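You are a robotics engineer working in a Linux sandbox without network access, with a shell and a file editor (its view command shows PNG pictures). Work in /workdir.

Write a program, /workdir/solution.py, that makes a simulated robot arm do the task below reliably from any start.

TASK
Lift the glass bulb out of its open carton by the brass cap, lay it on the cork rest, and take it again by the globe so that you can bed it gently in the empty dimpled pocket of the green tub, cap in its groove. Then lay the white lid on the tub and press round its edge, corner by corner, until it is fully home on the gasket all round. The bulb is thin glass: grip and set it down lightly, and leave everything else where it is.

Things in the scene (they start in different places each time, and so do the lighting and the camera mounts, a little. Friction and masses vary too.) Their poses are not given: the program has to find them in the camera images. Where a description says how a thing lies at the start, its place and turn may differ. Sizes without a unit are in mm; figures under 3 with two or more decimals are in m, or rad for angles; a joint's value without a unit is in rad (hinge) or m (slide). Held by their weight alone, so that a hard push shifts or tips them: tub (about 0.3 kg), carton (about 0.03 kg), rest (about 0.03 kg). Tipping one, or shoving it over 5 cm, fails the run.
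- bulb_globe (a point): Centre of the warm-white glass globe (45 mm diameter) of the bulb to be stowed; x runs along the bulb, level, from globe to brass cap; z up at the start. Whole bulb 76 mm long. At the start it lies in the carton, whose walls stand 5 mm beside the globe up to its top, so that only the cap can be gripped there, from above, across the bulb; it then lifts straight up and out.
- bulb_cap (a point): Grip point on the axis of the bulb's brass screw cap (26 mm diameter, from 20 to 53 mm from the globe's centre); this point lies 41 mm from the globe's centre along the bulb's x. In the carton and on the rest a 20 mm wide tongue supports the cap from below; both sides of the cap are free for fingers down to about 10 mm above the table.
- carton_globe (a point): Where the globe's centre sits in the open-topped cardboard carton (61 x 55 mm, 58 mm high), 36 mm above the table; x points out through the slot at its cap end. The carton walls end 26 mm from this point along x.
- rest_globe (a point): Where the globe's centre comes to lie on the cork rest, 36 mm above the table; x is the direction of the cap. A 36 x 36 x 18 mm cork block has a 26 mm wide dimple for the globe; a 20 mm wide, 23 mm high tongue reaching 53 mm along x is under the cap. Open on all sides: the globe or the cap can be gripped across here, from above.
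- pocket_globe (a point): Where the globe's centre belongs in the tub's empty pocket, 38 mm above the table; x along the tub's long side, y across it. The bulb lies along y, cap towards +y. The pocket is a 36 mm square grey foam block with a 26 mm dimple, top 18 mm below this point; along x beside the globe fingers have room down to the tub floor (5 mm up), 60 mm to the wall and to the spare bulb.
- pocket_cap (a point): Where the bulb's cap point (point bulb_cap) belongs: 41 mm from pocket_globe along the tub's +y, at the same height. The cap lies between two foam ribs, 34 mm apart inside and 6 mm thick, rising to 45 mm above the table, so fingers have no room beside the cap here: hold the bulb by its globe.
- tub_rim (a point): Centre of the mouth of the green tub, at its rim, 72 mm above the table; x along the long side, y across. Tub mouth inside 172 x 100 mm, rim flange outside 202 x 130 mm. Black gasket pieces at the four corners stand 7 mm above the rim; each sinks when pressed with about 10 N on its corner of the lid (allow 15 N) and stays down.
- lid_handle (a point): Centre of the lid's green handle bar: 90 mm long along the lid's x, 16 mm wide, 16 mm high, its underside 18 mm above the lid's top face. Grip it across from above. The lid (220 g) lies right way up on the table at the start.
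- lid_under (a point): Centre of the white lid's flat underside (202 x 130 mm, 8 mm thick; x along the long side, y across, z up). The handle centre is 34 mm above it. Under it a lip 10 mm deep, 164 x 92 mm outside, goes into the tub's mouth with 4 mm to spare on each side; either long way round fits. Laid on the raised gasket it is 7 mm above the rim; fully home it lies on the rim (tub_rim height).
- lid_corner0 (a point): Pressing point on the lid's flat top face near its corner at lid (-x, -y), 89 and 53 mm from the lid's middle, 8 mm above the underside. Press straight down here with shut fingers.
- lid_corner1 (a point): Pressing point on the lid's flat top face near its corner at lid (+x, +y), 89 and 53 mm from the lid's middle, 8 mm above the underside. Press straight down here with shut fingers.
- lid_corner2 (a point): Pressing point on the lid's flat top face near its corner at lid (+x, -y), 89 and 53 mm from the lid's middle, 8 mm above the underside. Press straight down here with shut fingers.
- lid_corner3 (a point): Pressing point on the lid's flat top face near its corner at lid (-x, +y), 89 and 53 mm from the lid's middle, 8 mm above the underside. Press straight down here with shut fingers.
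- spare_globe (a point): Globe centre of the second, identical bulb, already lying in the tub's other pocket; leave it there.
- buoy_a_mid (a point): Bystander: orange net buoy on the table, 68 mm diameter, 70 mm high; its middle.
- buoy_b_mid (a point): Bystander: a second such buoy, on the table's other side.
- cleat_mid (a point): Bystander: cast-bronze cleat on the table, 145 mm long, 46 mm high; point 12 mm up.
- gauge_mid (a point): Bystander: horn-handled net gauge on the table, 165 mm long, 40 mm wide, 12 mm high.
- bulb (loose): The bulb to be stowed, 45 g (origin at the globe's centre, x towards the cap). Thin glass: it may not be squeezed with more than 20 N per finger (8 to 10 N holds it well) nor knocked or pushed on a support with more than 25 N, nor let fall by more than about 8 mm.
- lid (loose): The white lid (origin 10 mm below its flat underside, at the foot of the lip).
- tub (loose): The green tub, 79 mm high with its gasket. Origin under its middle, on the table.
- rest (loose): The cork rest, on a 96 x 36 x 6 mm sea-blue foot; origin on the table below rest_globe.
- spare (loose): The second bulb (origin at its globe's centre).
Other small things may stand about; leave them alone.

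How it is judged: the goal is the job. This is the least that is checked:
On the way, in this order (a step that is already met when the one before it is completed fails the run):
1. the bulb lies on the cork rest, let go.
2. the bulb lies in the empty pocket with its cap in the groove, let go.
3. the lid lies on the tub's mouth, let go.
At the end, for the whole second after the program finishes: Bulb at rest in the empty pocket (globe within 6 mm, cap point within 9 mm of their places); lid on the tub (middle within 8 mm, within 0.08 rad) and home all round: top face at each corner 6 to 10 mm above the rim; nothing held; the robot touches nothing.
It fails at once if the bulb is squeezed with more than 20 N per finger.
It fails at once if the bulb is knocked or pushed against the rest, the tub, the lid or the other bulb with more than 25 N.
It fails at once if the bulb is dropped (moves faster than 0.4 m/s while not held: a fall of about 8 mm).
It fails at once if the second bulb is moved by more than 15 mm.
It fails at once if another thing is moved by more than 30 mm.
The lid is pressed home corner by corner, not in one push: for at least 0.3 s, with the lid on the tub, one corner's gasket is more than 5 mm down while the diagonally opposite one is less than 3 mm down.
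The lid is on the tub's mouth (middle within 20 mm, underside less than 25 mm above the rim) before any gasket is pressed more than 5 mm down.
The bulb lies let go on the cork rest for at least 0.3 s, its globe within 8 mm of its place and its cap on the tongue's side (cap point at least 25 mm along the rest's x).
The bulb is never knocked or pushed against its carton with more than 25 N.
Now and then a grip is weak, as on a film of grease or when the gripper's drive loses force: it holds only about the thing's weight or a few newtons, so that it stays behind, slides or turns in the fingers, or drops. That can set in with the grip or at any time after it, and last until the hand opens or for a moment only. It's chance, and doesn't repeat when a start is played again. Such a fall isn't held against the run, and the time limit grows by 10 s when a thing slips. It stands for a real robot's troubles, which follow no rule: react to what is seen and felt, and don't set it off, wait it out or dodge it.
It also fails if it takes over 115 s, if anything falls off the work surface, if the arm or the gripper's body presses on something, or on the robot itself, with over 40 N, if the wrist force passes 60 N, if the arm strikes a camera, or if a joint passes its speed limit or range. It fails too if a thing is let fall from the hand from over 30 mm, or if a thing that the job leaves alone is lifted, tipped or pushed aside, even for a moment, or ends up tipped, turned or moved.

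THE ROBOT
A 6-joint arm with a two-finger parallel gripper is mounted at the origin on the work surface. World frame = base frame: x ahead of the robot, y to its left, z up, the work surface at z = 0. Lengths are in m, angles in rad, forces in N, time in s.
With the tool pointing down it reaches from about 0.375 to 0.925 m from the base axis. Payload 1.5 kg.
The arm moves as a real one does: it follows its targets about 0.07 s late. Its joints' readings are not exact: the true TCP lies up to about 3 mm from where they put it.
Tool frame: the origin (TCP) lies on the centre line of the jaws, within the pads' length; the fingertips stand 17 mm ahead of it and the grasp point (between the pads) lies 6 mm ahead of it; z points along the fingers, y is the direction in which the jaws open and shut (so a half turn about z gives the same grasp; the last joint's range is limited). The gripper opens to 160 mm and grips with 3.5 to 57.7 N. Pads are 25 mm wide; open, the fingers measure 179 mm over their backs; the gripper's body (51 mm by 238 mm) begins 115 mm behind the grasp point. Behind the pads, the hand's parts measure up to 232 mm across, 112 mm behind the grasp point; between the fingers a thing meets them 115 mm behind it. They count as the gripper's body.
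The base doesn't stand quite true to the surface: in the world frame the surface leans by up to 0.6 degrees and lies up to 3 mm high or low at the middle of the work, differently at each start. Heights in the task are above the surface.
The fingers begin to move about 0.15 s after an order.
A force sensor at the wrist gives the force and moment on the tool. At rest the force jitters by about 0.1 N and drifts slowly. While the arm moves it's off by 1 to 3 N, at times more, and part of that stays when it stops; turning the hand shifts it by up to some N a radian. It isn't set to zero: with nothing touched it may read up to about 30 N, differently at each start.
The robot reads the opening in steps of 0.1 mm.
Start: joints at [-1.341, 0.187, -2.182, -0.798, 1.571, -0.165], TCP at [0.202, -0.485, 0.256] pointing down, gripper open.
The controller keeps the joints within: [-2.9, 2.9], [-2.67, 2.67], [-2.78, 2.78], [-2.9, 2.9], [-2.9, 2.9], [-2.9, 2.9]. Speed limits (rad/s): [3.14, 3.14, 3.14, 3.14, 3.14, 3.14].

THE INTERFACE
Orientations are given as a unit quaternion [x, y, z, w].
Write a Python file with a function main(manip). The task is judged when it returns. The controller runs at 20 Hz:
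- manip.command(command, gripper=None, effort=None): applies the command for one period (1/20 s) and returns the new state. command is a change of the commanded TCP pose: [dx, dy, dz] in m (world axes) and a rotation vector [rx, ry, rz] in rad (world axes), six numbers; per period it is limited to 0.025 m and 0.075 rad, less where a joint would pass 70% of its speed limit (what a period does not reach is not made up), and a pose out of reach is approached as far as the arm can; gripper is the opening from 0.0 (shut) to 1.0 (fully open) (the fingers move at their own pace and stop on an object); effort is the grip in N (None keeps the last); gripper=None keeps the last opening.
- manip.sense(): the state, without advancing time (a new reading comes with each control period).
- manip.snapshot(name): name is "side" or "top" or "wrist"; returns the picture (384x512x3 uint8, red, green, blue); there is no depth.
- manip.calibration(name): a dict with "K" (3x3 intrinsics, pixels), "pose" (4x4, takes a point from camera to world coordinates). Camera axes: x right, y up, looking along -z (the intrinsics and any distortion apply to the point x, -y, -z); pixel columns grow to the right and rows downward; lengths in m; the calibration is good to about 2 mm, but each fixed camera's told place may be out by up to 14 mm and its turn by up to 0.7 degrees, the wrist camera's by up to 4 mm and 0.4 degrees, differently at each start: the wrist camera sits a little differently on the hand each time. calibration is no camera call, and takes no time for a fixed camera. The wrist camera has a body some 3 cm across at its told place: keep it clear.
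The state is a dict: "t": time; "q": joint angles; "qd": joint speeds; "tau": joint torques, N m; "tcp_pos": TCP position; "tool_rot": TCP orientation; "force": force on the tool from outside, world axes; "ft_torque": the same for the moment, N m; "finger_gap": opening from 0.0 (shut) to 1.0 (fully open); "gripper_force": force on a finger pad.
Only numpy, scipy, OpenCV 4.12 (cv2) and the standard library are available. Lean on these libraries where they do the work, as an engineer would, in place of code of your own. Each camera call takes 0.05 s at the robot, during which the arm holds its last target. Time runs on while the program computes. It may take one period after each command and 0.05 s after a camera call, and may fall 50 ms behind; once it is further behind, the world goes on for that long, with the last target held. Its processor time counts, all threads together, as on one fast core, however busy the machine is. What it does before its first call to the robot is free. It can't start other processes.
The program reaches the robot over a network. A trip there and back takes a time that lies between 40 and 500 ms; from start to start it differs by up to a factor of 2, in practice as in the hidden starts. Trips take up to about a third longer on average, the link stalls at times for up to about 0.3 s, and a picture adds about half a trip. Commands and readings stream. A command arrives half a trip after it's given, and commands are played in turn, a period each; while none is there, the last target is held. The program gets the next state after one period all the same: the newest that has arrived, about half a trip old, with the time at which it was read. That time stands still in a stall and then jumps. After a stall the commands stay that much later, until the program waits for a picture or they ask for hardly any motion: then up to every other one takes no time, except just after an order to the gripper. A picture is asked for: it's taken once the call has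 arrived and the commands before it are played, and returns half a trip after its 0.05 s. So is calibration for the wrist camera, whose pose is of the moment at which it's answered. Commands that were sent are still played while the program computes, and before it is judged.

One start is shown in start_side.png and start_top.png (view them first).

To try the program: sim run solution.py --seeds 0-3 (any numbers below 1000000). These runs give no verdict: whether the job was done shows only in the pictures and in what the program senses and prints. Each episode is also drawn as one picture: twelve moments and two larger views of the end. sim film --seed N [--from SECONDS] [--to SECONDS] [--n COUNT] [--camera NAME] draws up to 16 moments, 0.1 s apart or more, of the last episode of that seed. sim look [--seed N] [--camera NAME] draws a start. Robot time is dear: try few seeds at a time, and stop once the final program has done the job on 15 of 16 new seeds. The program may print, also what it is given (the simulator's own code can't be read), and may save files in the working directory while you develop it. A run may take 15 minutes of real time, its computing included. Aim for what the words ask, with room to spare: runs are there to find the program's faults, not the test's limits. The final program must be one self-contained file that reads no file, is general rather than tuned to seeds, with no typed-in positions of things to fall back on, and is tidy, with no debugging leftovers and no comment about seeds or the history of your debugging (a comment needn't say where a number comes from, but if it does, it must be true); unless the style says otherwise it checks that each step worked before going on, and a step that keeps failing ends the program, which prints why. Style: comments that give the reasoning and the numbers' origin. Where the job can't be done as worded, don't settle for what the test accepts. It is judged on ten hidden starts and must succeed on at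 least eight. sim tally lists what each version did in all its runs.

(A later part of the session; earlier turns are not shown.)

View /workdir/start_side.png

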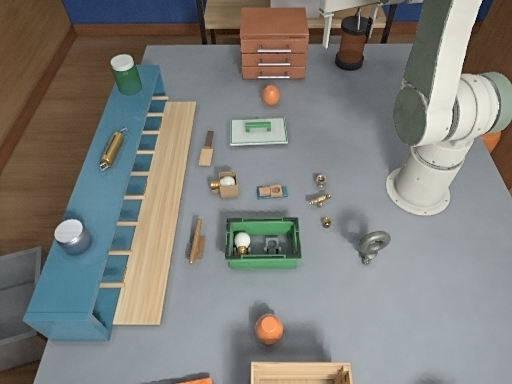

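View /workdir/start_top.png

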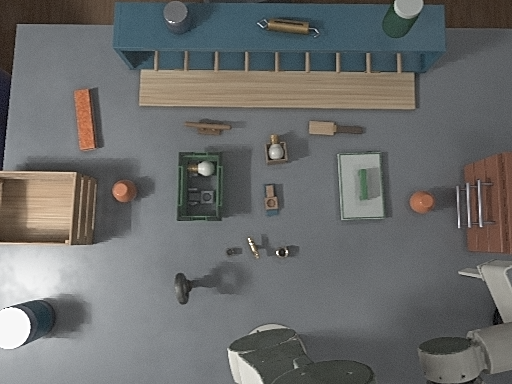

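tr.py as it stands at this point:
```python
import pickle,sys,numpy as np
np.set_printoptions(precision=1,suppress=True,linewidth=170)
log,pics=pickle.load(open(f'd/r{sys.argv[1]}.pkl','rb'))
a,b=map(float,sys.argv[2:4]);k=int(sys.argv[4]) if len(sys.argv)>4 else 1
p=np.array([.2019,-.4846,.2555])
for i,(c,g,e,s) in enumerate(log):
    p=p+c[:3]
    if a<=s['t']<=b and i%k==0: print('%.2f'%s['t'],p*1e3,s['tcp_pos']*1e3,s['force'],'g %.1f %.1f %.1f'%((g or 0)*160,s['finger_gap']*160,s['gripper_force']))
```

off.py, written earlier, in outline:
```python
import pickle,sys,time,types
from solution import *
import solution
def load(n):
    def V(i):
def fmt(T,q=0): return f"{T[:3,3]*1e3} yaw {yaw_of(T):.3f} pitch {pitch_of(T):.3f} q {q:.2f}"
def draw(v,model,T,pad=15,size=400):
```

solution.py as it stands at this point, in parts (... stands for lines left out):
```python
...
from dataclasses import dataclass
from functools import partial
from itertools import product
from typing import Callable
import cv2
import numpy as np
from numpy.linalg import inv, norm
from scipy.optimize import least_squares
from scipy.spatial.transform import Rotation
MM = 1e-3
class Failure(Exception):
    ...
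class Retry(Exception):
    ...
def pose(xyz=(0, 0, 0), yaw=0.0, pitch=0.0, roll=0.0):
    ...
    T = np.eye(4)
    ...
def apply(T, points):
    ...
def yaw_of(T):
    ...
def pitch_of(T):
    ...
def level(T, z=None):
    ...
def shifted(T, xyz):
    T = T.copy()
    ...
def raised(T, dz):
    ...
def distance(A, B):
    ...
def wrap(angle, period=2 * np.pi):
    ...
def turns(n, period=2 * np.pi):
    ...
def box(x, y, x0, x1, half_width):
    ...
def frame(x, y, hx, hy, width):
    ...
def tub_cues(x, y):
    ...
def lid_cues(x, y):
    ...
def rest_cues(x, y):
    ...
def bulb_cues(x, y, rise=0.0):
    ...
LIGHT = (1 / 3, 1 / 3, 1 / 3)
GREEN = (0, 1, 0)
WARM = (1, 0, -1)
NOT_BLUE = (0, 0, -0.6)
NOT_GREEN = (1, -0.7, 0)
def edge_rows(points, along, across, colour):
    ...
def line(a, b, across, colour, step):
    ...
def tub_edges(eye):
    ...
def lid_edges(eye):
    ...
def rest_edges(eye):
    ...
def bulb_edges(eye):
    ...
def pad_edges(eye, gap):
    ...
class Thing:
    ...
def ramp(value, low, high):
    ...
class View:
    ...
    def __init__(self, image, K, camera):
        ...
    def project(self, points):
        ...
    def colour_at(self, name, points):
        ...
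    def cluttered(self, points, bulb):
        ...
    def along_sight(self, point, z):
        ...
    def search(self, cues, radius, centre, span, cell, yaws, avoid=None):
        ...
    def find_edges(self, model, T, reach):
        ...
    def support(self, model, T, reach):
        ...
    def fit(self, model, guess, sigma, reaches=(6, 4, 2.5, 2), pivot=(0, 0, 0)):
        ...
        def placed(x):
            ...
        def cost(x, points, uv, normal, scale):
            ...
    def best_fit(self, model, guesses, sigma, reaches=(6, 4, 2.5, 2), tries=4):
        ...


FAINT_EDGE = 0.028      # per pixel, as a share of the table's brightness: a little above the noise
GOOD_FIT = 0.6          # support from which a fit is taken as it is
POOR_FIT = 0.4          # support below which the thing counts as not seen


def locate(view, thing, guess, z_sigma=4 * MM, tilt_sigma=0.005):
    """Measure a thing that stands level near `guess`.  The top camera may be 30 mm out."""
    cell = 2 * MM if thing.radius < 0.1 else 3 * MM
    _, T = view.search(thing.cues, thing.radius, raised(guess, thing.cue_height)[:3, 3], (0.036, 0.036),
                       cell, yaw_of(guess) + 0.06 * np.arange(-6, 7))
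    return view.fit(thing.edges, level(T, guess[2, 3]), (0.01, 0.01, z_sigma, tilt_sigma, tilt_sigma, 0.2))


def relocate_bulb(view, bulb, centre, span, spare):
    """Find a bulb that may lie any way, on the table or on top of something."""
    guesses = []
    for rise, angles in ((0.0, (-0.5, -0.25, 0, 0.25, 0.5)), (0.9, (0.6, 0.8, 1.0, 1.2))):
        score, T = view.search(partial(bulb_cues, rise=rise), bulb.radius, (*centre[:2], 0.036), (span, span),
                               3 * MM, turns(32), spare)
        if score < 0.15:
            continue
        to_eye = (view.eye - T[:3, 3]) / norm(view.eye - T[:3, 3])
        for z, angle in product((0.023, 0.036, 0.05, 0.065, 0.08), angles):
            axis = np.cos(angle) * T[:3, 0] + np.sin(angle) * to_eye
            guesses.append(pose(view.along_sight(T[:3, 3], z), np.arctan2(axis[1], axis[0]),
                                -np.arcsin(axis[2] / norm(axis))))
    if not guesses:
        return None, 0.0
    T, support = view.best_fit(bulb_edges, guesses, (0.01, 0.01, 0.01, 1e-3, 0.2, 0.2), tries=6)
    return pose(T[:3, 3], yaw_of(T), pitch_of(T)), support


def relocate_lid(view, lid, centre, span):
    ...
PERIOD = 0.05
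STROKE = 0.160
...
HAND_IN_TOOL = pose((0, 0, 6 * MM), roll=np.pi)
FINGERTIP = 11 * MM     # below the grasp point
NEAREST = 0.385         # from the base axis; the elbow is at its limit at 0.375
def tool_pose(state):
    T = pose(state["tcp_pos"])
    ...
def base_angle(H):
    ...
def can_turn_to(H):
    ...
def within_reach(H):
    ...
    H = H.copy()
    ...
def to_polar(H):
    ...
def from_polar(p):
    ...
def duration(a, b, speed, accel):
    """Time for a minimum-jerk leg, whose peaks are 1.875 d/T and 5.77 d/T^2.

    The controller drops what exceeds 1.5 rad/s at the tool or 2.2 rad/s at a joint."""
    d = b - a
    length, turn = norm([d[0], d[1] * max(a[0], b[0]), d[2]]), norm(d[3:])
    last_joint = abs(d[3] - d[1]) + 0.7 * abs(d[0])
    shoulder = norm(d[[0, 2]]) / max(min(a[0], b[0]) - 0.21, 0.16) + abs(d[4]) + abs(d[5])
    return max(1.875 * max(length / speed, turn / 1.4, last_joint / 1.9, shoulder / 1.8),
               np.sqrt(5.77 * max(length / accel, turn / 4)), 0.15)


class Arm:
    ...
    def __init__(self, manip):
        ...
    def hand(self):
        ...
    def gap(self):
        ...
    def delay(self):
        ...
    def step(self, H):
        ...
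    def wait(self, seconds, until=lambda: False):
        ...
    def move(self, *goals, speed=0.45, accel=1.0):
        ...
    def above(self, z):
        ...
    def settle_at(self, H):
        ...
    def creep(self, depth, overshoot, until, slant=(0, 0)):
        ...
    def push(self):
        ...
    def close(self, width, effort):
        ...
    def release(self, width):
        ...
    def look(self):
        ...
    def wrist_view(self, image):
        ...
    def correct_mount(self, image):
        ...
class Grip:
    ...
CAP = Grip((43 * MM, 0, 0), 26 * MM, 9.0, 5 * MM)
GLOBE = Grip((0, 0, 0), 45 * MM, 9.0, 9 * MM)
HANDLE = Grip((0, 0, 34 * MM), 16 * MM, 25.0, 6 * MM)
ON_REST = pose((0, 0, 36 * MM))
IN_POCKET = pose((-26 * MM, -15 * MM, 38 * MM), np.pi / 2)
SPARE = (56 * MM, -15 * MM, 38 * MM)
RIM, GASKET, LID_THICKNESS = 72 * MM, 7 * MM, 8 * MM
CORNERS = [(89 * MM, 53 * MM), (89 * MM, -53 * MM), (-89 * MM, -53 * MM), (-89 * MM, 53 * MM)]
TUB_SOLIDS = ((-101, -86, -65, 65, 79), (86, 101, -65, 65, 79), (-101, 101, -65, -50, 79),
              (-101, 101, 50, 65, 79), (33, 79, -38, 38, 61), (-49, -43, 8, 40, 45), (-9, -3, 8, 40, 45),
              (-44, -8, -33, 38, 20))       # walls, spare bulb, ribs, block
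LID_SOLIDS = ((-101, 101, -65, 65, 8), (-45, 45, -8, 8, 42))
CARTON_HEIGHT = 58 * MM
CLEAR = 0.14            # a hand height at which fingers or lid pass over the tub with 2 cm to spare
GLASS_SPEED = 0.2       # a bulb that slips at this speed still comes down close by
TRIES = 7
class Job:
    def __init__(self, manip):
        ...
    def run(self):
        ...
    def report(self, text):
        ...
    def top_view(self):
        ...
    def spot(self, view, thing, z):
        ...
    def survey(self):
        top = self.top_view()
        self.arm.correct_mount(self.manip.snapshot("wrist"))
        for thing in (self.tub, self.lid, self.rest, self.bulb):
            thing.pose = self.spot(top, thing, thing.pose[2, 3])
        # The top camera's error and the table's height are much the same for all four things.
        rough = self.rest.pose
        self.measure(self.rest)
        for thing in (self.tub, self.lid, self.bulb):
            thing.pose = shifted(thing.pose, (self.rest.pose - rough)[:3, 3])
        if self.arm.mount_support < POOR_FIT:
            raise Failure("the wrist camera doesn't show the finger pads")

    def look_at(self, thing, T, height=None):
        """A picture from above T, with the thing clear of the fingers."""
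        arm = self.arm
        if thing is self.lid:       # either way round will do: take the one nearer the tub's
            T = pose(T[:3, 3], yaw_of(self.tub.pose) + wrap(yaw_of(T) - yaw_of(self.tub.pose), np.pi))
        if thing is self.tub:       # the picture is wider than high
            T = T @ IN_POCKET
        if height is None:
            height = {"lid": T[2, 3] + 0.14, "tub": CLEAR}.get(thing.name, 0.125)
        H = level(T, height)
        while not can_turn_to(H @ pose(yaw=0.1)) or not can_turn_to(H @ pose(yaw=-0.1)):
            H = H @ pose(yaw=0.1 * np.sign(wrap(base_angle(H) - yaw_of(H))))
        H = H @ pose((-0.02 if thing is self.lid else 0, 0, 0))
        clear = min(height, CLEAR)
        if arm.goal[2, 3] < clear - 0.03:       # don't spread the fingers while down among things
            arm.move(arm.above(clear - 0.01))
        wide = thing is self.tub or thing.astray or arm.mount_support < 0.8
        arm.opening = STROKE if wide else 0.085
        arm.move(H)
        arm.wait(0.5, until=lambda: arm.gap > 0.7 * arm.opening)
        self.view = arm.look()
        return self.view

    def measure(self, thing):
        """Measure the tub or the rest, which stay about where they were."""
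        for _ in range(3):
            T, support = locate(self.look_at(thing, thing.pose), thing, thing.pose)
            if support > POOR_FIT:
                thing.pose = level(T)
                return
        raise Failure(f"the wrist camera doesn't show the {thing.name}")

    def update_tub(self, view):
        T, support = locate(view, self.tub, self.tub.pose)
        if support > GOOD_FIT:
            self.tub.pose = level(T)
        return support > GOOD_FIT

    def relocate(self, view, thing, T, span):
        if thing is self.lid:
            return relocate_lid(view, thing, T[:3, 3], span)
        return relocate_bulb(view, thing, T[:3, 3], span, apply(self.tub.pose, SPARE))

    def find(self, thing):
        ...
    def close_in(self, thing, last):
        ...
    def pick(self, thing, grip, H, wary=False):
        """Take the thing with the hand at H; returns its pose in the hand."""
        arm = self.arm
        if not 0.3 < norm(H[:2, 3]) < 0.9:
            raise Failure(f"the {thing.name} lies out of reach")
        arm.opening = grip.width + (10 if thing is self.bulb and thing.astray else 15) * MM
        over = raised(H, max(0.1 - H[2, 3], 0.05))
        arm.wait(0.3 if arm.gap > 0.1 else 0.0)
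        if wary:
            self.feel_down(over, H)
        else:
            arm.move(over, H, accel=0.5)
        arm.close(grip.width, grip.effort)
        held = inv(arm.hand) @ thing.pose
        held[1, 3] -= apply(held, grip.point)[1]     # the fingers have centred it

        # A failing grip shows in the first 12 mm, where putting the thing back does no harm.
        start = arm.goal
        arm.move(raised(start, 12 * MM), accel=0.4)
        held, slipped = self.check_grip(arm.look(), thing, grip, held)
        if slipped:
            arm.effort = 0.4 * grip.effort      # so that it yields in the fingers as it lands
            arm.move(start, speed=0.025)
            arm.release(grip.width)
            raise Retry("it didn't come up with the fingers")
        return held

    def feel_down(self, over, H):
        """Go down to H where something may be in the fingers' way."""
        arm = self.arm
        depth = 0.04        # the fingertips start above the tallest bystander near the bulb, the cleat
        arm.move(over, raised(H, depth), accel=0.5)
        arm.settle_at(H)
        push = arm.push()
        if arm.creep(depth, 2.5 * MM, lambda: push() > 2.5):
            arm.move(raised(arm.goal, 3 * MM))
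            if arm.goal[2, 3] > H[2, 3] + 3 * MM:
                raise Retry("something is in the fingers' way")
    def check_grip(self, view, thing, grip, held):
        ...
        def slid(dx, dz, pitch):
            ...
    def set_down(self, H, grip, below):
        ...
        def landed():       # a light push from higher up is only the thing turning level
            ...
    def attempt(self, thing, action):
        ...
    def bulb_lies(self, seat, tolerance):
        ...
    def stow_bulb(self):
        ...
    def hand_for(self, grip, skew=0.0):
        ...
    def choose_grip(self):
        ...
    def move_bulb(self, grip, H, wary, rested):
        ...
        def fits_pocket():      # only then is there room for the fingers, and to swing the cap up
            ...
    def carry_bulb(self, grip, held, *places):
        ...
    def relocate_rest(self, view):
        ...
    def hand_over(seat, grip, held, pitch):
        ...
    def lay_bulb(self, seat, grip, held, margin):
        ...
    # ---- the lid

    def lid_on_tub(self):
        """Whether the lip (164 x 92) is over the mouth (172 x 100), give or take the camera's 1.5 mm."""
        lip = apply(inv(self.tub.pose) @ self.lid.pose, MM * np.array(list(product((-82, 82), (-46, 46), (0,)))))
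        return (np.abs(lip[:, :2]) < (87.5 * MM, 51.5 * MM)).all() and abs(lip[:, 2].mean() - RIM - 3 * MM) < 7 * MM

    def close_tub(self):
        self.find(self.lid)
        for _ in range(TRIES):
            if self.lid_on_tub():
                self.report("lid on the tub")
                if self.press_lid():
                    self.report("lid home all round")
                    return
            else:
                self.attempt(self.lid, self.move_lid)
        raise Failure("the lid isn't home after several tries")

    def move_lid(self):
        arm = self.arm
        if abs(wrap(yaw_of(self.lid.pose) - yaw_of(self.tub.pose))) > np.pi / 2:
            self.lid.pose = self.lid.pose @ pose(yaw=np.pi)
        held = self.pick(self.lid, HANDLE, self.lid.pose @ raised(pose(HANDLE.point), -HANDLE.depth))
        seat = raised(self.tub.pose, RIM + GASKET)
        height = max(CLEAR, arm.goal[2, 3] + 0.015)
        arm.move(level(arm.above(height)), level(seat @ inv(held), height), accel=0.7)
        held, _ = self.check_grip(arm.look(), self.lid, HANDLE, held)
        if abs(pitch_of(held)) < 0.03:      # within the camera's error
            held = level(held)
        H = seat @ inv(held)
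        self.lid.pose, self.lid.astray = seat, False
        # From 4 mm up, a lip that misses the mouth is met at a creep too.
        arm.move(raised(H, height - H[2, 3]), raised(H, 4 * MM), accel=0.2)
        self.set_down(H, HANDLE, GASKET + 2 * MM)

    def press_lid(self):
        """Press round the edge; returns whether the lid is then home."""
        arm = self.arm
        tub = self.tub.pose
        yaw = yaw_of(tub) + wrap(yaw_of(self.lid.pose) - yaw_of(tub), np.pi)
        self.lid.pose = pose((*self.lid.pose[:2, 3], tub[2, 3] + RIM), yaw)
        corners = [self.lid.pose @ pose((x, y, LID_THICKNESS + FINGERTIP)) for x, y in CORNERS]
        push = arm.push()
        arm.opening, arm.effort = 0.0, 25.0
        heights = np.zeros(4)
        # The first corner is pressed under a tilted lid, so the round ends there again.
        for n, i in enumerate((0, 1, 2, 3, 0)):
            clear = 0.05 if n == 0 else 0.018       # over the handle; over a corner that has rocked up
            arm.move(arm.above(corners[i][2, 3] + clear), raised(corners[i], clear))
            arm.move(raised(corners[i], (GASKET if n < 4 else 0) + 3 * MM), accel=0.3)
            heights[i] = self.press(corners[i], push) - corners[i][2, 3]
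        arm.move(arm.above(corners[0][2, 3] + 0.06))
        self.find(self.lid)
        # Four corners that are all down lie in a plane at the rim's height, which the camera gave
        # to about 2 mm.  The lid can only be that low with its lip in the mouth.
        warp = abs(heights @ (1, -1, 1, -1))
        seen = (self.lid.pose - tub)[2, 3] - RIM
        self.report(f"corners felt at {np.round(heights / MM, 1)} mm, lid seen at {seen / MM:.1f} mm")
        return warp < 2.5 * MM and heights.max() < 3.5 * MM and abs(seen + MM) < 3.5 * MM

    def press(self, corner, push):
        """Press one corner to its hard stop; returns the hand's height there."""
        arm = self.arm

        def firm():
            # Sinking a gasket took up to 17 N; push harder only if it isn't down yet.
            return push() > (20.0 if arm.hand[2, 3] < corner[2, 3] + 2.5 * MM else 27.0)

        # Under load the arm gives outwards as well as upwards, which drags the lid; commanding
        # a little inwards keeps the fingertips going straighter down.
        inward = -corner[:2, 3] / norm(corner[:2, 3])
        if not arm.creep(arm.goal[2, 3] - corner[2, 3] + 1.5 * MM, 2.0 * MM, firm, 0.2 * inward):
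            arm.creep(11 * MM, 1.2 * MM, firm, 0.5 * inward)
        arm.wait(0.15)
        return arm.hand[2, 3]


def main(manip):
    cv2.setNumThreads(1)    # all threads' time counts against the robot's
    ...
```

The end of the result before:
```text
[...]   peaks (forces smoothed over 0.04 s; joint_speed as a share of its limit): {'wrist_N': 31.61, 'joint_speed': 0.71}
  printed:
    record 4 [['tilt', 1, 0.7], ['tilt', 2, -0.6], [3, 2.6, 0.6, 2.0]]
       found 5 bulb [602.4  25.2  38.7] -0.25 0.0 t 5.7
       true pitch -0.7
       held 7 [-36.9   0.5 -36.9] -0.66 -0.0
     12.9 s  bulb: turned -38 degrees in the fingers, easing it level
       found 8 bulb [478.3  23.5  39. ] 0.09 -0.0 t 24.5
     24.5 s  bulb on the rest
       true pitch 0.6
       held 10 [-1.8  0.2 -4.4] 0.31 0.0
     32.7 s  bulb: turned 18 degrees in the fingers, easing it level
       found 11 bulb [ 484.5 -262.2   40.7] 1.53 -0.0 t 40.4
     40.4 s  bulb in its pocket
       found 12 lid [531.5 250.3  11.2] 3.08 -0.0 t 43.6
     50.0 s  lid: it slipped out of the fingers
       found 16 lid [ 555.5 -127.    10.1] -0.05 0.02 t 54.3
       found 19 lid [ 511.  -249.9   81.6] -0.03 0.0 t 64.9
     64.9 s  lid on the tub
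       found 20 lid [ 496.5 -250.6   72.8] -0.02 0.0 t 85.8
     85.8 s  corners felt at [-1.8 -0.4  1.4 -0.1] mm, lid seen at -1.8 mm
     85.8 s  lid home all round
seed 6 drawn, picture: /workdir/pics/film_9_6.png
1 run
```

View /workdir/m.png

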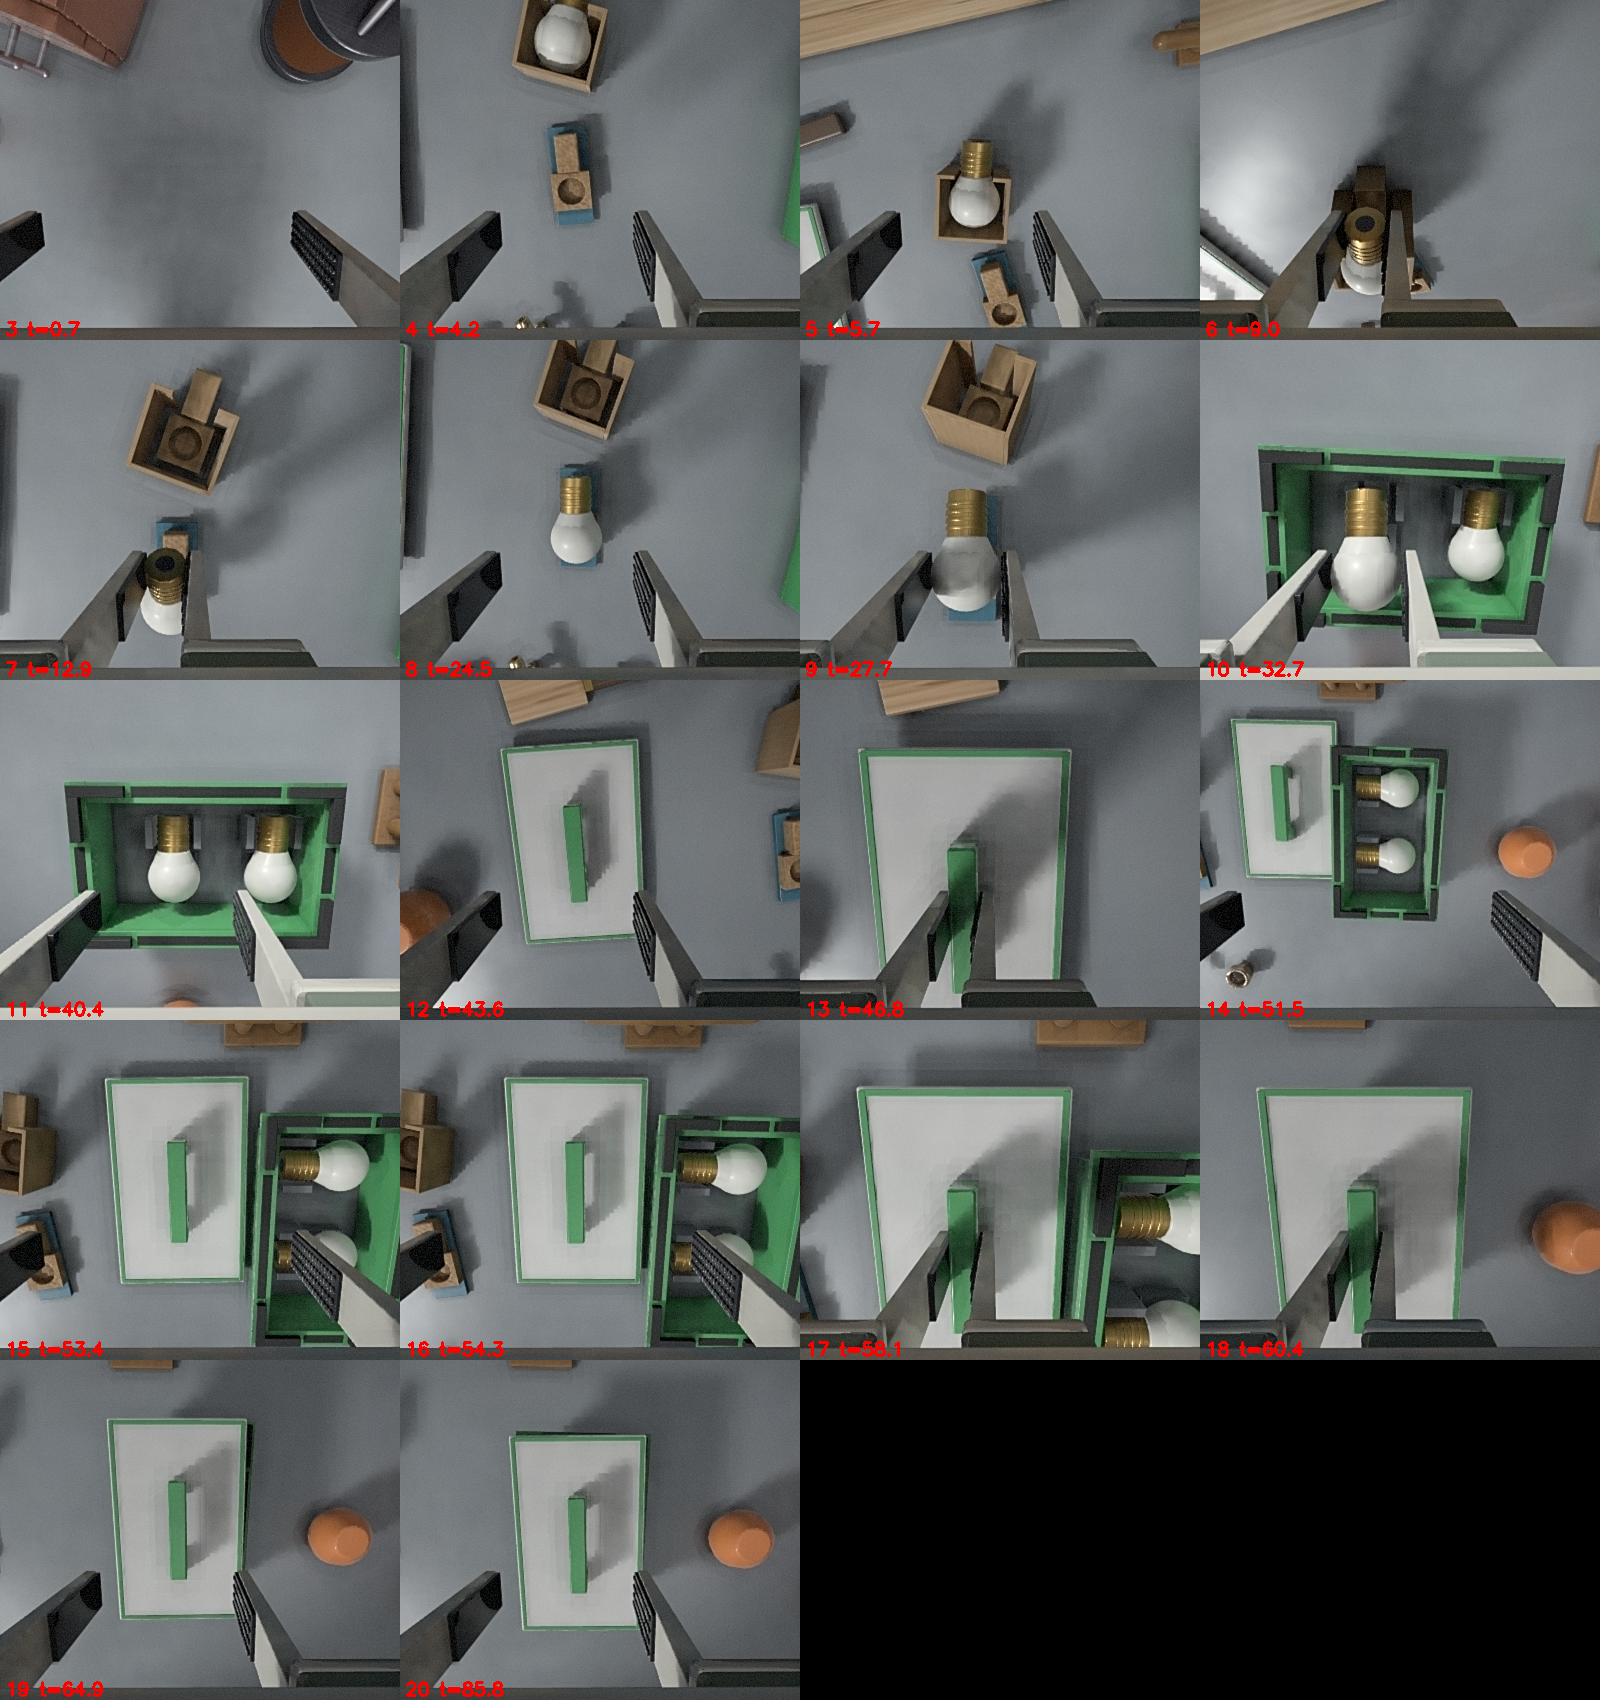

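```bash
cd /workdir; python3 tr.py 4 61 84.5 4; python3 - <<'E'
from off import *
log,pics=pickle.load(open('d/r4.pkl','rb'))
qd=np.array([l[3]['qd'] for l in log]);t=np.array([l[3]['t'] for l in log]);i=np.where(abs(qd).max(1)>2.0)[0];print([(round(t[k],1),abs(qd[k]).argmax()) for k in i])
j,V,pics=load(4)
for i in (10,11,14,15):print(i,fmt(*locate(V(i),j.tub,pose((.511,-.25,.002),-.03))))
v=V(10);h=j.arm.hand;ims=[]
for p in np.arange(0,.9,.1):
    T,q=v.fit(bulb_edges,h@pose((0,0,-.002),pitch=p),(3e-3,.5e-3,3e-3,1e-3,.1,.04));print(round(p,1),fmt(inv(h)@T,q));ims.append(draw(v,bulb_edges,T))
sheet(ims[::2][:4])
E
```

View /workdir/m.png

```text
61.02 [ 513.3 -249.7  130.3] [ 513.8 -249.5  145.2] [-10.2  16.2   0.3] g 11.0 15.8 25.0
61.24 [ 513.3 -249.7  120.5] [ 513.3 -249.1  135.2] [-10.5  16.2   0.1] g 11.0 15.8 25.0
61.43 [ 513.3 -249.7  117.2] [ 512.9 -248.9  124.3] [-10.3  16.4   0.2] g 11.0 15.8 25.0
61.58 [ 513.3 -249.7  117.2] [ 512.8 -249.2  119.8] [-10.2  16.4  -0.2] g 11.0 15.8 25.0
61.84 [ 513.3 -249.7  117.2] [ 513.1 -249.5  119.6] [-10.4  16.5  -0.2] g 11.0 15.8 25.0
62.04 [ 512.9 -249.6  116.8] [ 513.1 -249.6  119.6] [-10.2  16.5   0. ] g 11.0 15.8 25.0
62.24 [ 512.9 -249.6  116.3] [ 512.4 -249.3  119.4] [-10.3  16.5  -0.2] g 11.0 15.8 25.0
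62.44 [ 512.9 -249.6  115.8] [ 512.9 -249.6  119.7] [-10.2  16.2  -0. ] g 11.0 15.8 25.0
62.63 [ 512.9 -249.6  115.3] [ 512.7 -249.5  118.8] [-10.1  16.5   0. ] g 11.0 15.8 25.0
62.84 [ 512.9 -249.6  114.8] [ 512.7 -249.5  118.1] [-10.3  16.3   0.2] g 11.0 15.8 25.0
63.02 [ 512.9 -249.6  114.3] [ 512.9 -249.6  117.9] [-10.5  16.6   1.5] g 11.0 15.8 25.0
63.23 [ 512.9 -249.6  114.7] [ 513.  -249.7  117.6] [-11.4  16.4   3.5] g 30.0 15.8 25.0
63.42 [ 512.9 -249.6  114.7] [ 513.  -249.7  117.5] [-11.5  16.3   3.9] g 30.0 15.8 25.0
63.64 [ 511.9 -249.6  120. ] [ 512.6 -249.5  117.2] [-10.1  16.2   1.9] g 85.0 29.7 0.0
63.84 [ 504.9 -249.5  156.6] [ 511.4 -248.9  117.9] [-9.9 16.2  0.7] g 85.0 30.7 0.0
64.01 [ 495.8 -249.2  204.5] [ 506.8 -248.3  138.1] [-9.3 15.7 -0.5] g 85.0 58.5 0.0
64.24 [ 492.1 -249.1  224.4] [ 496.8 -248.7  197.2] [-10.5  15.6   2.7] g 85.0 84.6 0.0
64.42 [ 492.  -249.1  224.7] [ 492.6 -249.2  227.1] [-10.9  16.5   3.4] g 85.0 85.0 0.0
64.94 [ 492.2 -249.   224.6] [ 491.4 -248.7  226.4] [-10.4  16.3   1.7] g 0.0 85.0 0.0
65.13 [ 506.1 -244.5  214.9] [ 491.5 -248.7  226.5] [-10.4  16.4   2. ] g 0.0 85.0 0.0
65.32 [ 545.  -229.4  187.6] [ 498.4 -248.3  224.6] [-11.4  15.8   3.2] g 0.0 72.5 0.0
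65.54 [ 585.4 -209.9  159.1] [ 535.5 -234.2  197.1] [-10.5  14.8   1.6] g 0.0 27.8 0.0
65.75 [ 602.2 -200.7  147.1] [ 577.6 -213.5  164.3] [-9.8 15.8  1.7] g 0.0 0.8 0.0
65.95 [ 602.7 -200.4  146.2] [ 600.1 -200.2  147.2] [-9.4 16.9  0.3] g 0.0 0.4 0.0
66.13 [ 602.7 -200.4  137.8] [ 602.6 -200.2  149. ] [-10.5  16.3   1.9] g 0.0 0.4 0.0
66.35 [ 602.7 -200.4  121.6] [ 604.  -200.7  146.1] [-10.3  16.8   2.7] g 0.0 0.4 0.0
66.55 [ 602.7 -200.4  109.1] [ 602.4 -200.   128. ] [-10.2  16.7   1.5] g 0.0 0.4 0.0
66.74 [ 602.7 -200.4  106.7] [ 601.9 -199.9  113. ] [-10.3  16.6   1.5] g 0.0 0.4 0.0
66.93 [ 602.4 -200.3  105. ] [ 602.3 -200.1  109. ] [-10.3  16.5   1.8] g 0.0 0.4 0.1
67.15 [ 602.  -200.1  103.2] [ 602.8 -200.2  108.9] [-10.1  16.2   2.4] g 0.0 0.4 0.3
67.34 [ 601.7 -200.   101.4] [ 603.1 -200.2  107.7] [-9.7 16.9  6.1] g 0.0 0.4 1.9
67.54 [ 601.4 -199.9   99.6] [ 603.6 -200.1  106.4] [-8.2 17.8  8.2] g 0.0 0.4 3.3
67.75 [ 601.  -199.8   97.9] [ 604.1 -200.   105.6] [-11.6  19.8  15.7] g 0.0 0.4 6.9
67.93 [ 600.7 -199.7   96.1] [ 604.7 -200.4  105.4] [-14.   21.   22.3] g 0.0 0.4 9.9
68.15 [ 600.3 -199.6   94.7] [ 605.2 -200.5  104.5] [-13.5  21.3  24. ] g 0.0 0.4 10.7
68.35 [ 599.7 -199.4   93.6] [ 605.7 -200.4  103.5] [-12.3  21.6  24.7] g 0.0 0.4 11.1
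68.51 [ 599.2 -199.2   92.5] [ 605.8 -200.3  103.1] [-11.8  21.6  25. ] g 0.0 0.4 11.3
68.75 [ 599.1 -199.2   92.3] [ 606.  -200.2  102.5] [-10.7  21.1  25.3] g 0.0 0.4 11.5
68.95 [ 598.6 -199.    91.2] [ 606.1 -200.2  102.4] [-10.6  21.5  25.8] g 0.0 0.4 11.7
69.15 [ 598.1 -198.8   90.1] [ 606.2 -200.1  102. ] [-10.   21.4  26.3] g 0.0 0.4 11.9
69.35 [ 598.1 -198.8   90.6] [ 606.3 -200.1  101.7] [-11.5  22.2  30.4] g 0.0 0.4 13.9
69.55 [ 598.1 -198.8  109.5] [ 606.4 -200.2  101.6] [-12.3  22.7  32.6] g 0.0 0.4 14.8
69.74 [ 598.9 -207.9  114.7] [ 599.  -198.9  103.3] [-9.3 17.1  3.3] g 0.0 0.4 1.8
69.92 [ 600.9 -248.5  114.7] [ 598.5 -199.6  118.3] [-10.6  17.7   3.6] g 0.0 0.4 0.0
70.14 [ 599.9 -293.   114.7] [ 599.4 -229.5  116.3] [-9.9 16.6  2.6] g 0.0 0.4 0.0
70.35 [ 599.  -306.3  114.7] [ 599.4 -282.6  116.4] [-10.1  15.2   2.6] g 0.0 0.4 0.0
70.52 [ 599.  -306.3  112.4] [ 597.8 -306.   116.5] [-10.2  14.6   2. ] g 0.0 0.4 0.0
70.74 [ 599.  -306.3  106.8] [ 598.4 -306.3  116.5] [-10.7  16.5   2.2] g 0.0 0.4 0.0
70.94 [ 598.8 -306.2  105.4] [ 598.5 -305.8  109.9] [-10.6  16.2   1.4] g 0.0 0.4 0.0
71.15 [ 598.5 -306.   103.6] [ 599.1 -306.1  108.9] [-10.2  16.4   2.3] g 0.0 0.4 0.0
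71.33 [ 598.1 -305.9  101.9] [ 598.5 -305.7  107. ] [-10.3  16.4   2.1] g 0.0 0.4 0.0
71.55 [ 597.8 -305.7  100.1] [ 598.4 -305.6  105.4] [-12.5  17.9   6.4] g 0.0 0.4 2.0
71.75 [ 597.5 -305.5   98.3] [ 599.1 -306.   105.1] [-13.9  18.7  12. ] g 0.0 0.4 4.9
71.95 [ 597.2 -305.4   96.5] [ 599.3 -306.3  104.1] [-13.5  18.3  12.8] g 0.0 0.4 5.4
72.14 [ 596.8 -305.2   94.9] [ 599.4 -306.4  102.8] [-13.3  18.3  13.5] g 0.0 0.4 5.6
72.34 [ 596.4 -304.9   93.9] [ 599.4 -306.5  101.4] [-12.6  17.6  13.8] g 0.0 0.4 5.8
72.54 [ 595.9 -304.7   92.8] [ 599.4 -306.5  100.7] [-11.7  17.1  13.7] g 0.0 0.4 5.8
72.75 [ 595.4 -304.5   91.7] [ 599.4 -306.5  100.1] [-11.   16.8  14. ] g 0.0 0.4 5.9
72.95 [ 594.9 -304.2   90.7] [ 599.4 -306.5   99.5] [-11.1  16.7  15.3] g 0.0 0.4 6.6
73.13 [ 594.5 -304.    89.6] [ 599.5 -306.5   99.3] [-12.7  17.9  19.6] g 0.0 0.4 8.7
73.35 [ 594.2 -303.9   89.1] [ 599.6 -306.6   99.2] [-14.8  19.3  24.4] g 0.0 0.4 11.0
73.53 [ 594.2 -303.9   96.8] [ 599.8 -306.6   99.1] [-15.7  19.8  27.2] g 0.0 0.4 12.3
73.74 [ 593.4 -303.9  114.6] [ 599.3 -306.4   99.4] [-6.3 13.6 12.4] g 0.0 0.4 5.3
73.92 [ 570.7 -305.9  114.7] [ 593.1 -302.1  109.6] [-10.3  16.8   1.8] g 0.0 0.4 0.0
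74.15 [ 515.1 -307.7  114.7] [ 581.5 -304.3  117.2] [-8.8 16.2  1.6] g 0.0 0.4 0.0
74.33 [ 455.8 -304.5  114.7] [ 541.  -306.7  116.7] [-8.6 16.7  1.7] g 0.0 0.4 0.0
74.52 [ 424.4 -300.6  114.7] [ 482.9 -306.4  117.3] [-10.5  16.3   0.9] g 0.0 0.4 0.0
74.73 [ 421.1 -300.1  114.6] [ 431.7 -301.7  117.6] [-11.5  16.4   1.5] g 0.0 0.4 0.0
74.94 [ 421.1 -300.1  108.8] [ 421.  -300.5  118. ] [-10.   16.6   1.7] g 0.0 0.4 0.0
75.13 [ 421.  -300.1  106.3] [ 421.9 -301.4  115.9] [-10.   16.5   2.6] g 0.0 0.4 0.0
75.33 [ 420.8 -299.9  104.5] [ 420.4 -299.8  108.4] [-10.6  16.4   1.3] g 0.0 0.4 0.0
75.55 [ 420.5 -299.6  102.7] [ 420.9 -300.   108. ] [-10.5  16.2   2.3] g 0.0 0.4 0.0
75.75 [ 420.2 -299.4  101. ] [ 420.9 -300.1  106.8] [-12.5  18.2   9.1] g 0.0 0.4 3.7
75.95 [ 419.9 -299.2   99.2] [ 421.3 -300.7  106. ] [-13.1  18.6  12.8] g 0.0 0.4 5.5
76.13 [ 419.6 -299.    97.4] [ 421.3 -300.8  104.6] [-12.9  18.   13.1] g 0.0 0.4 5.5
76.33 [ 419.3 -298.8   95.6] [ 421.2 -301.   103.1] [-12.5  17.2  13.3] g 0.0 0.4 5.6
76.55 [ 418.9 -298.5   94.4] [ 421.2 -301.1  101.5] [-12.1  16.6  13. ] g 0.0 0.4 5.6
76.72 [ 418.6 -298.3   93.6] [ 421.2 -301.2  101. ] [-16.7  20.7  24.7] g 0.0 0.4 11.1
76.92 [ 418.6 -298.3   96.7] [ 421.5 -301.6  100.9] [-17.3  20.9  28.8] g 0.0 0.4 13.2
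77.14 [ 418.6 -298.   114.3] [ 421.6 -301.6  100.9] [-16.5  20.5  28.2] g 0.0 0.4 13.0
77.35 [ 421.7 -277.6  114.7] [ 417.4 -296.9  110.9] [-10.2  16.2   2.8] g 0.0 0.4 0.0
77.55 [ 425.4 -230.9  114.7] [ 420.  -289.4  117.6] [-10.6  14.4   1.8] g 0.0 0.4 0.0
77.74 [ 425.  -198.1  114.7] [ 423.7 -248.2  116.2] [-9.5 15.9  0.9] g 0.0 0.4 0.0
77.94 [ 424.8 -194.2  114.6] [ 424.5 -204.1  116.2] [-10.6  17.2   2.2] g 0.0 0.4 0.0
78.13 [ 424.8 -194.2  108.8] [ 424.6 -193.2  117.1] [-10.2  16.5   1.9] g 0.0 0.4 0.0
78.34 [ 424.7 -194.1  106.3] [ 425.9 -194.8  115.5] [-10.2  16.2   2.2] g 0.0 0.4 0.0
78.54 [ 424.4 -194.   104.5] [ 424.5 -194.2  108.8] [-9.9 16.1  2.5] g 0.0 0.4 0.6
78.75 [ 424.1 -193.8  102.7] [ 424.7 -194.3  108.2] [-9.6 16.   3.6] g 0.0 0.4 1.0
78.95 [ 423.8 -193.7  101. ] [ 424.8 -194.2  106.6] [-8.2 15.1  4.2] g 0.0 0.4 1.0
79.15 [ 423.4 -193.5   99.2] [ 424.2 -193.9  104.9] [-11.   16.9  10.5] g 0.0 0.4 4.3
79.34 [ 423.1 -193.4   97.4] [ 424.1 -193.9  103.3] [-10.9  16.7  10.7] g 0.0 0.4 4.3
79.52 [ 422.8 -193.3   95.6] [ 424.  -193.8  101.9] [-10.8  16.7  10.9] g 0.0 0.4 4.5
79.75 [ 422.3 -193.1   94.4] [ 423.9 -193.8  100. ] [-11.2  17.2  12.4] g 0.0 0.4 5.2
79.95 [ 422.  -192.9   93.6] [ 423.9 -193.7   99.5] [-17.1  21.2  26.2] g 0.0 0.4 12.1
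80.15 [ 422.  -192.9   96.7] [ 424.2 -194.    99.4] [-18.   21.9  31.9] g 0.0 0.4 14.9
80.35 [ 422.2 -192.9  114.3] [ 424.3 -194.    99.4] [-15.1  20.1  27.1] g 0.0 0.4 12.6
80.55 [ 439.9 -195.3  114.7] [ 419.2 -191.   110.1] [-11.   17.    2.4] g 0.0 0.4 0.0
80.73 [ 491.8 -200.2  114.7] [ 426.1 -193.3  116.6] [-12.2  16.6   1.9] g 0.0 0.4 0.0
80.94 [ 555.4 -202.   114.7] [ 466.3 -198.   115.3] [-11.1  16.    2. ] g 0.0 0.4 0.0
81.15 [ 595.7 -200.8  114.7] [ 533.  -201.7  114.9] [-8.9 15.7  1.7] g 0.0 0.4 0.0
81.35 [ 602.7 -200.4  114.7] [ 584.7 -200.6  114. ] [-8.9 16.7  1.6] g 0.0 0.4 0.0
81.53 [ 602.7 -200.4  110.7] [ 600.2 -199.5  113.5] [-9.7 16.2  1.6] g 0.0 0.4 0.0
81.74 [ 602.7 -200.4  101.4] [ 601.1 -199.9  114.8] [-10.5  16.5   2. ] g 0.0 0.4 0.0
81.94 [ 602.6 -200.3   99.3] [ 602.2 -200.5  107. ] [-10.   16.6   1.9] g 0.0 0.4 0.0
82.13 [ 602.3 -200.2   97.5] [ 601.7 -200.2  101.2] [-10.3  16.4   1.5] g 0.0 0.4 0.0
82.34 [ 601.9 -200.1   95.7] [ 602.5 -200.3  101.3] [-10.2  16.4   2. ] g 0.0 0.4 0.0
82.55 [ 601.5 -200.    94.3] [ 601.9 -200.    99. ] [-10.2  16.4   2.6] g 0.0 0.4 0.6
82.74 [ 601.  -199.8   93.3] [ 602.7 -200.6   98.9] [-12.7  17.1  10. ] g 0.0 0.4 4.0
82.95 [ 600.5 -199.6   92.2] [ 602.7 -200.6   98.4] [-12.1  16.8  10.4] g 0.0 0.4 4.2
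83.13 [ 600.  -199.5   91.1] [ 602.7 -200.6   97.9] [-13.   17.4  13.1] g 0.0 0.4 5.5
83.34 [ 599.5 -199.3   90.1] [ 603.  -200.7   97.9] [-14.5  18.3  17.7] g 0.0 0.4 7.8
83.55 [ 599.  -199.1   89. ] [ 603.4 -200.6   97.8] [-14.9  19.   21.2] g 0.0 0.4 9.6
83.75 [ 598.9 -199.1   88.7] [ 603.9 -200.6   97.7] [-15.2  19.7  24.3] g 0.0 0.4 11.1
83.94 [ 598.9 -199.1  101.6] [ 604.3 -200.6   97.7] [-14.9  19.9  25.7] g 0.0 0.4 11.9
84.14 [ 598.9 -199.1  139.5] [ 601.9 -200.    98. ] [-7.5 15.1  4.8] g 0.0 0.4 1.6
84.34 [ 598.9 -199.1  156.7] [ 596.8 -197.5  124.3] [-9.4 15.9  2.2] g 0.0 0.4 0.0
[(np.float64(6.3), np.int64(3)), (np.float64(6.4), np.int64(3)), (np.float64(6.4), np.int64(3)), (np.float64(6.5), np.int64(3)), (np.float64(6.5), np.int64(3)), (np.float64(6.6), np.int64(3)), (np.float64(10.6), np.int64(3)), (np.float64(10.8), np.int64(3)), (np.float64(10.9), np.int64(3)), (np.float64(25.0), np.int64(3)), (np.float64(25.1), np.int64(3)), (np.float64(25.1), np.int64(3)), (np.float64(25.2), np.int64(3)), (np.float64(25.3), np.int64(3)), (np.float64(29.2), np.int64(3)), (np.float64(29.2), np.int64(3)), (np.float64(29.3), np.int64(3)), (np.float64(29.3), np.int64(3))]
10 [ 510.8 -243.6    3.1] yaw 0.098 pitch -0.000 q 0.26
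11 [ 511.1 -249.5    2.5] yaw -0.041 pitch 0.000 q 0.94
14 [ 511.3 -255.6    3.7] yaw -0.070 pitch 0.002 q 0.95
15 [ 513.1 -242.     2.9] yaw -0.069 pitch 0.007 q 0.69
0.0 [-1.8  0.2 -4.2] yaw -0.000 pitch 0.302 q 0.70
0.1 [-1.8  0.2 -4.3] yaw 0.002 pitch 0.302 q 0.70
0.2 [-1.8  0.2 -4.3] yaw 0.002 pitch 0.307 q 0.70
0.3 [-1.8  0.2 -4.2] yaw 0.002 pitch 0.307 q 0.69
0.4 [-1.8  0.2 -4.2] yaw 0.002 pitch 0.308 q 0.70
0.5 [-1.8  0.3 -4.2] yaw 0.002 pitch 0.311 q 0.70
0.6 [-1.8  0.2 -4.3] yaw 0.003 pitch 0.313 q 0.70
0.7 [-1.3  0.   0.6] yaw -0.000 pitch 0.382 q 0.61
0.8 [-1.5  0.2 -3.7] yaw 0.009 pitch 0.765 q 0.37
```

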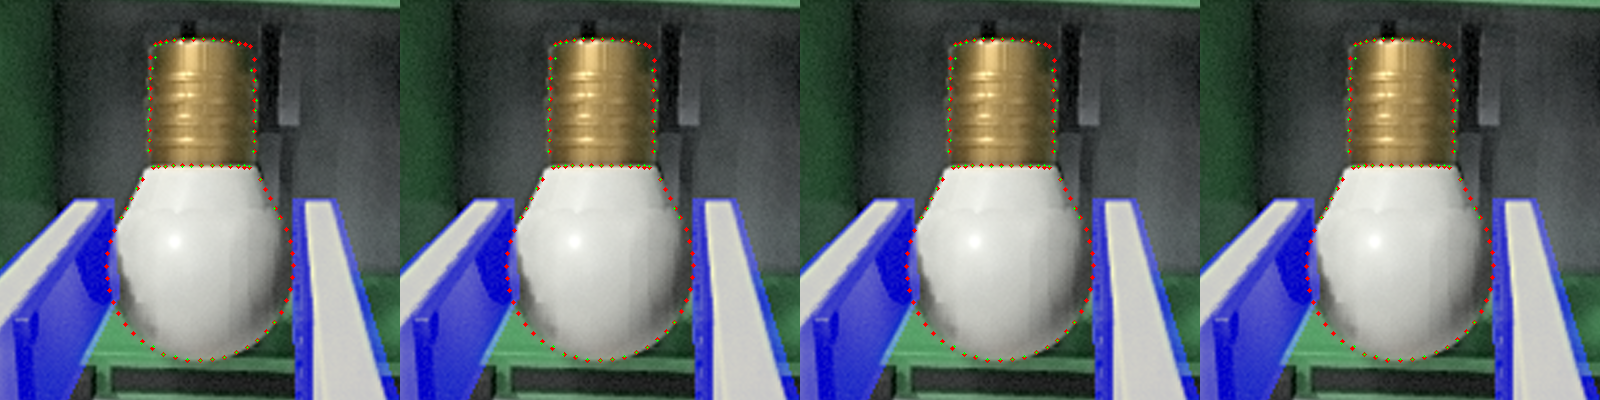

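```bash
cd /workdir; python3 - <<'E'
s=open('solution.py').read()
def rep(a,b,n=1):
    global s
    assert s.count(a)==n,(a,s.count(a)); s=s.replace(a,b)
def between(a,b,new):
    global s
    i=s.index(a);j=s.index(b,i);s=s[:i]+new+s[j:]
rep("    shoulder = norm(d[[0, 2]]) / max(min(a[0], b[0]) - 0.21, 0.16) + abs(d[4]) + abs(d[5])\n",
"""    # The wrist is 0.33 from the grasp point and 0.21 nearer the base; tilting swings it too.
    tilt = norm(d[4:])
    shoulder = (norm(d[[0, 2]]) + 0.33 * tilt) / max(min(a[0], b[0]) - 0.21, 0.16) + tilt
""")
between("def locate(","def relocate_bulb",'''def locate(view, thing, guess, z_sigma=4 * MM, tilt_sigma=0.005):
    """Measure a thing that stands level near `guess`.  The top camera may be 30 mm out."""
    cell, turn = (2 * MM, 0.06) if thing.radius < 0.1 else (3 * MM, 0.025)
    _, T = view.search(thing.cues, thing.radius, raised(guess, thing.cue_height)[:3, 3], (0.036, 0.036),
                       cell, yaw_of(guess) + turn * np.arange(-6, 7))
    # Colours mislead by a few cells when the hand or what it holds hides part of the thing.
    guesses = [guess] + [level(T, guess[2, 3]) @ pose((2 * i * cell, 2 * j * cell, 0), 2 * k * turn)
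                         for i, j, k in product((-1, 0, 1), (-1, 0, 1), (-2, -1, 0, 1, 2))]
    return view.best_fit(thing.edges, guesses, (0.01, 0.01, z_sigma, tilt_sigma, tilt_sigma, 0.2), tries=3)


''')
rep('''            raise Retry("it didn't come up with the fingers")
        return held
''','''            raise Retry("it didn't come up with the fingers")
        if thing.astray:
            self.leave_flange(thing)
        return held

    def leave_flange(self, thing):
        """What fell against the tub may lie under its flange, and would tip it if lifted straight."""
        to_tub = inv(self.tub.pose) @ thing.pose
        outline = apply(to_tub, thing.edges(apply(inv(thing.pose), self.view.eye))[:, :3]) / MM
        outside = to_tub[:2, 3] - np.clip(to_tub[:2, 3], (-0.101, -0.065), (0.101, 0.065))
        if outside.any() and (box(*outline[:, :2].T, -109, 109, 73) & (outline[:, 2] < 60)).any():
            away = self.tub.pose[:3, :2] @ outside / norm(outside)
            self.arm.move(shifted(self.arm.goal, 15 * MM * away + (0, 0, 15 * MM)), accel=0.4)
''')
between("    def close_tub","    def press_lid",'''    def close_tub(self):
        self.find(self.lid)
        for _ in range(TRIES):
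            if self.lid_on_tub() and not self.tub.astray:
                self.report("lid on the tub")
                if self.press_lid():
                    self.report("lid home all round")
                    return
            else:
                self.attempt(self.lid, self.move_lid)
                # A lid that fell, or doesn't go in, may have shoved the tub.
                self.tub.astray = not self.lid_on_tub() and distance(self.lid.pose, self.tub.pose) < 0.25
        raise Failure("the lid isn't home after several tries")

    def move_lid(self):
        arm = self.arm
        if abs(wrap(yaw_of(self.lid.pose) - yaw_of(self.tub.pose))) > np.pi / 2:
            self.lid.pose = self.lid.pose @ pose(yaw=np.pi)
        held = self.pick(self.lid, HANDLE, self.lid.pose @ raised(pose(HANDLE.point), -HANDLE.depth))
        height = max(CLEAR, arm.goal[2, 3] + 0.015)

        def carry_to(T, z):
            arm.move(arm.above(z), level(T @ inv(held), z), speed=0.35, accel=0.7)
            return arm.look()

        if self.tub.astray:     # look at it past the lid, from the side towards the table's middle
            aside = pose((-0.02, -0.17 * np.sign(self.tub.pose[1, 3]), 0))
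            self.update_tub(carry_to(self.tub.pose @ aside, height + 0.02), POOR_FIT)
        seat = raised(self.tub.pose, RIM + GASKET)
        held, _ = self.check_grip(carry_to(seat, height), self.lid, HANDLE, held)
        if abs(pitch_of(held)) < 0.03:      # within the camera's error
            held = level(held)
        H = seat @ inv(held)
        self.lid.pose, self.lid.astray = seat, False
        # From 4 mm up, a lip that misses the mouth is met at a creep too.
        arm.move(raised(H, height - H[2, 3]), raised(H, 4 * MM), accel=0.2)
        self.set_down(H, HANDLE, GASKET + 2 * MM)

''')
rep('''    def update_tub(self, view):
        T, support = locate(view, self.tub, self.tub.pose)
        if support > GOOD_FIT:
            self.tub.pose = level(T)
        return support > GOOD_FIT
''','''    def update_tub(self, view, needed=GOOD_FIT):
        T, support = locate(view, self.tub, self.tub.pose)
        if support > needed:
            self.tub.pose = level(T)
        return support > needed
''')
rep('''            heights[i] = self.press(corners[i], push) - corners[i][2, 3]
''','''            heights[i] = self.press(corners[i], push) - corners[i][2, 3]
            if heights[i] > 6 * MM:
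                self.report("lid: its lip is caught on the rim")
                self.tub.astray = True
                break
''')
rep('''        arm.wait(0.15)
        return arm.hand[2, 3]
''','''        arm.wait(0.15)
        height = arm.hand[2, 3]
        # Unload along the same slant, or the fingertips drag the tub inwards as they leave.
        arm.move(raised(corner, height - corner[2, 3] + MM), accel=0.3)
        return height
''')
# the tub is measured in passing only, so the general "measure" is for the rest alone
between("    def measure(self, thing):","    def update_tub",'''    def measure_rest(self):
        for _ in range(3):
            T, support = locate(self.look_at(self.rest, self.rest.pose), self.rest, self.rest.pose)
            if support > POOR_FIT:
                self.rest.pose = level(T)
                return
        raise Failure("the wrist camera doesn't show the rest")

''')
rep("self.measure(self.rest)","self.measure_rest()")
rep('''        if thing is self.tub:       # the picture is wider than high
            T = T @ IN_POCKET
''','')
rep('''height = {"lid": T[2, 3] + 0.14, "tub": CLEAR}.get(thing.name, 0.125)''','''height = T[2, 3] + 0.14 if thing is self.lid else 0.125''')
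rep("wide = thing is self.tub or thing.astray or","wide = thing.astray or")
open('solution.py','w').write(s)
E
cat > t9.py <<'E'
from off import *
rng=np.random.default_rng(0)
for n,idx,g in((4,(10,11,14,15,17),pose((.511,-.252,.002),-.05)),(1,(10,11),pose((.551,.257,.001),.05)),(0,(10,11),pose((.433,-.207,0),-.17))):
  j,V,pics=load(n)
  for i in idx:
    v=V(i);R=[];t=time.time()
    for k in range(12):
        T,q=locate(v,j.tub,shifted(g,(*rng.uniform(-.015,.015,2),0))@pose(yaw=rng.uniform(-.09,.09)));R.append([*T[:3,3]*1e3,yaw_of(T)*100,q*100])
    R=np.array(R);print(n,i,np.median(R,0),np.ptp(R,axis=0),round((time.time()-t)/12,2))
E
python3 t9.py
```

```text
4 10 [ 511.3 -249.3    2.6   -4.1   93.9] [0. 0. 0. 0. 0.] 0.42
4 11 [ 511.1 -249.5    2.5   -4.1   94.3] [0. 0. 0. 0. 0.] 0.38
4 14 [ 511.3 -255.6    3.8   -7.    94.9] [0. 0. 0. 0. 0.] 0.33
4 15 [ 513.1 -242.     2.9   -6.9   69. ] [ 0.8 13.   0.1  0.  26.8] 0.36
4 17 [ 514.8 -240.6    8.6   -4.9   77.1] [ 8.8  8.3 20.2  1.7 35.3] 0.35
1 10 [550.9 256.6  -0.4   4.5  81.4] [0.  0.  0.  0.  0.3] 0.32
1 11 [550.5 256.9  -0.7   4.4  94.9] [0.  0.3 0.1 0.  0.1] 0.39
0 10 [ 433.  -207.2   -1.5  -17.1   80.4] [0. 0. 0. 0. 0.] 0.45
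0 11 [ 433.4 -206.9   -1.3  -17.1   94.1] [0. 0. 0. 0. 0.] 0.33
```

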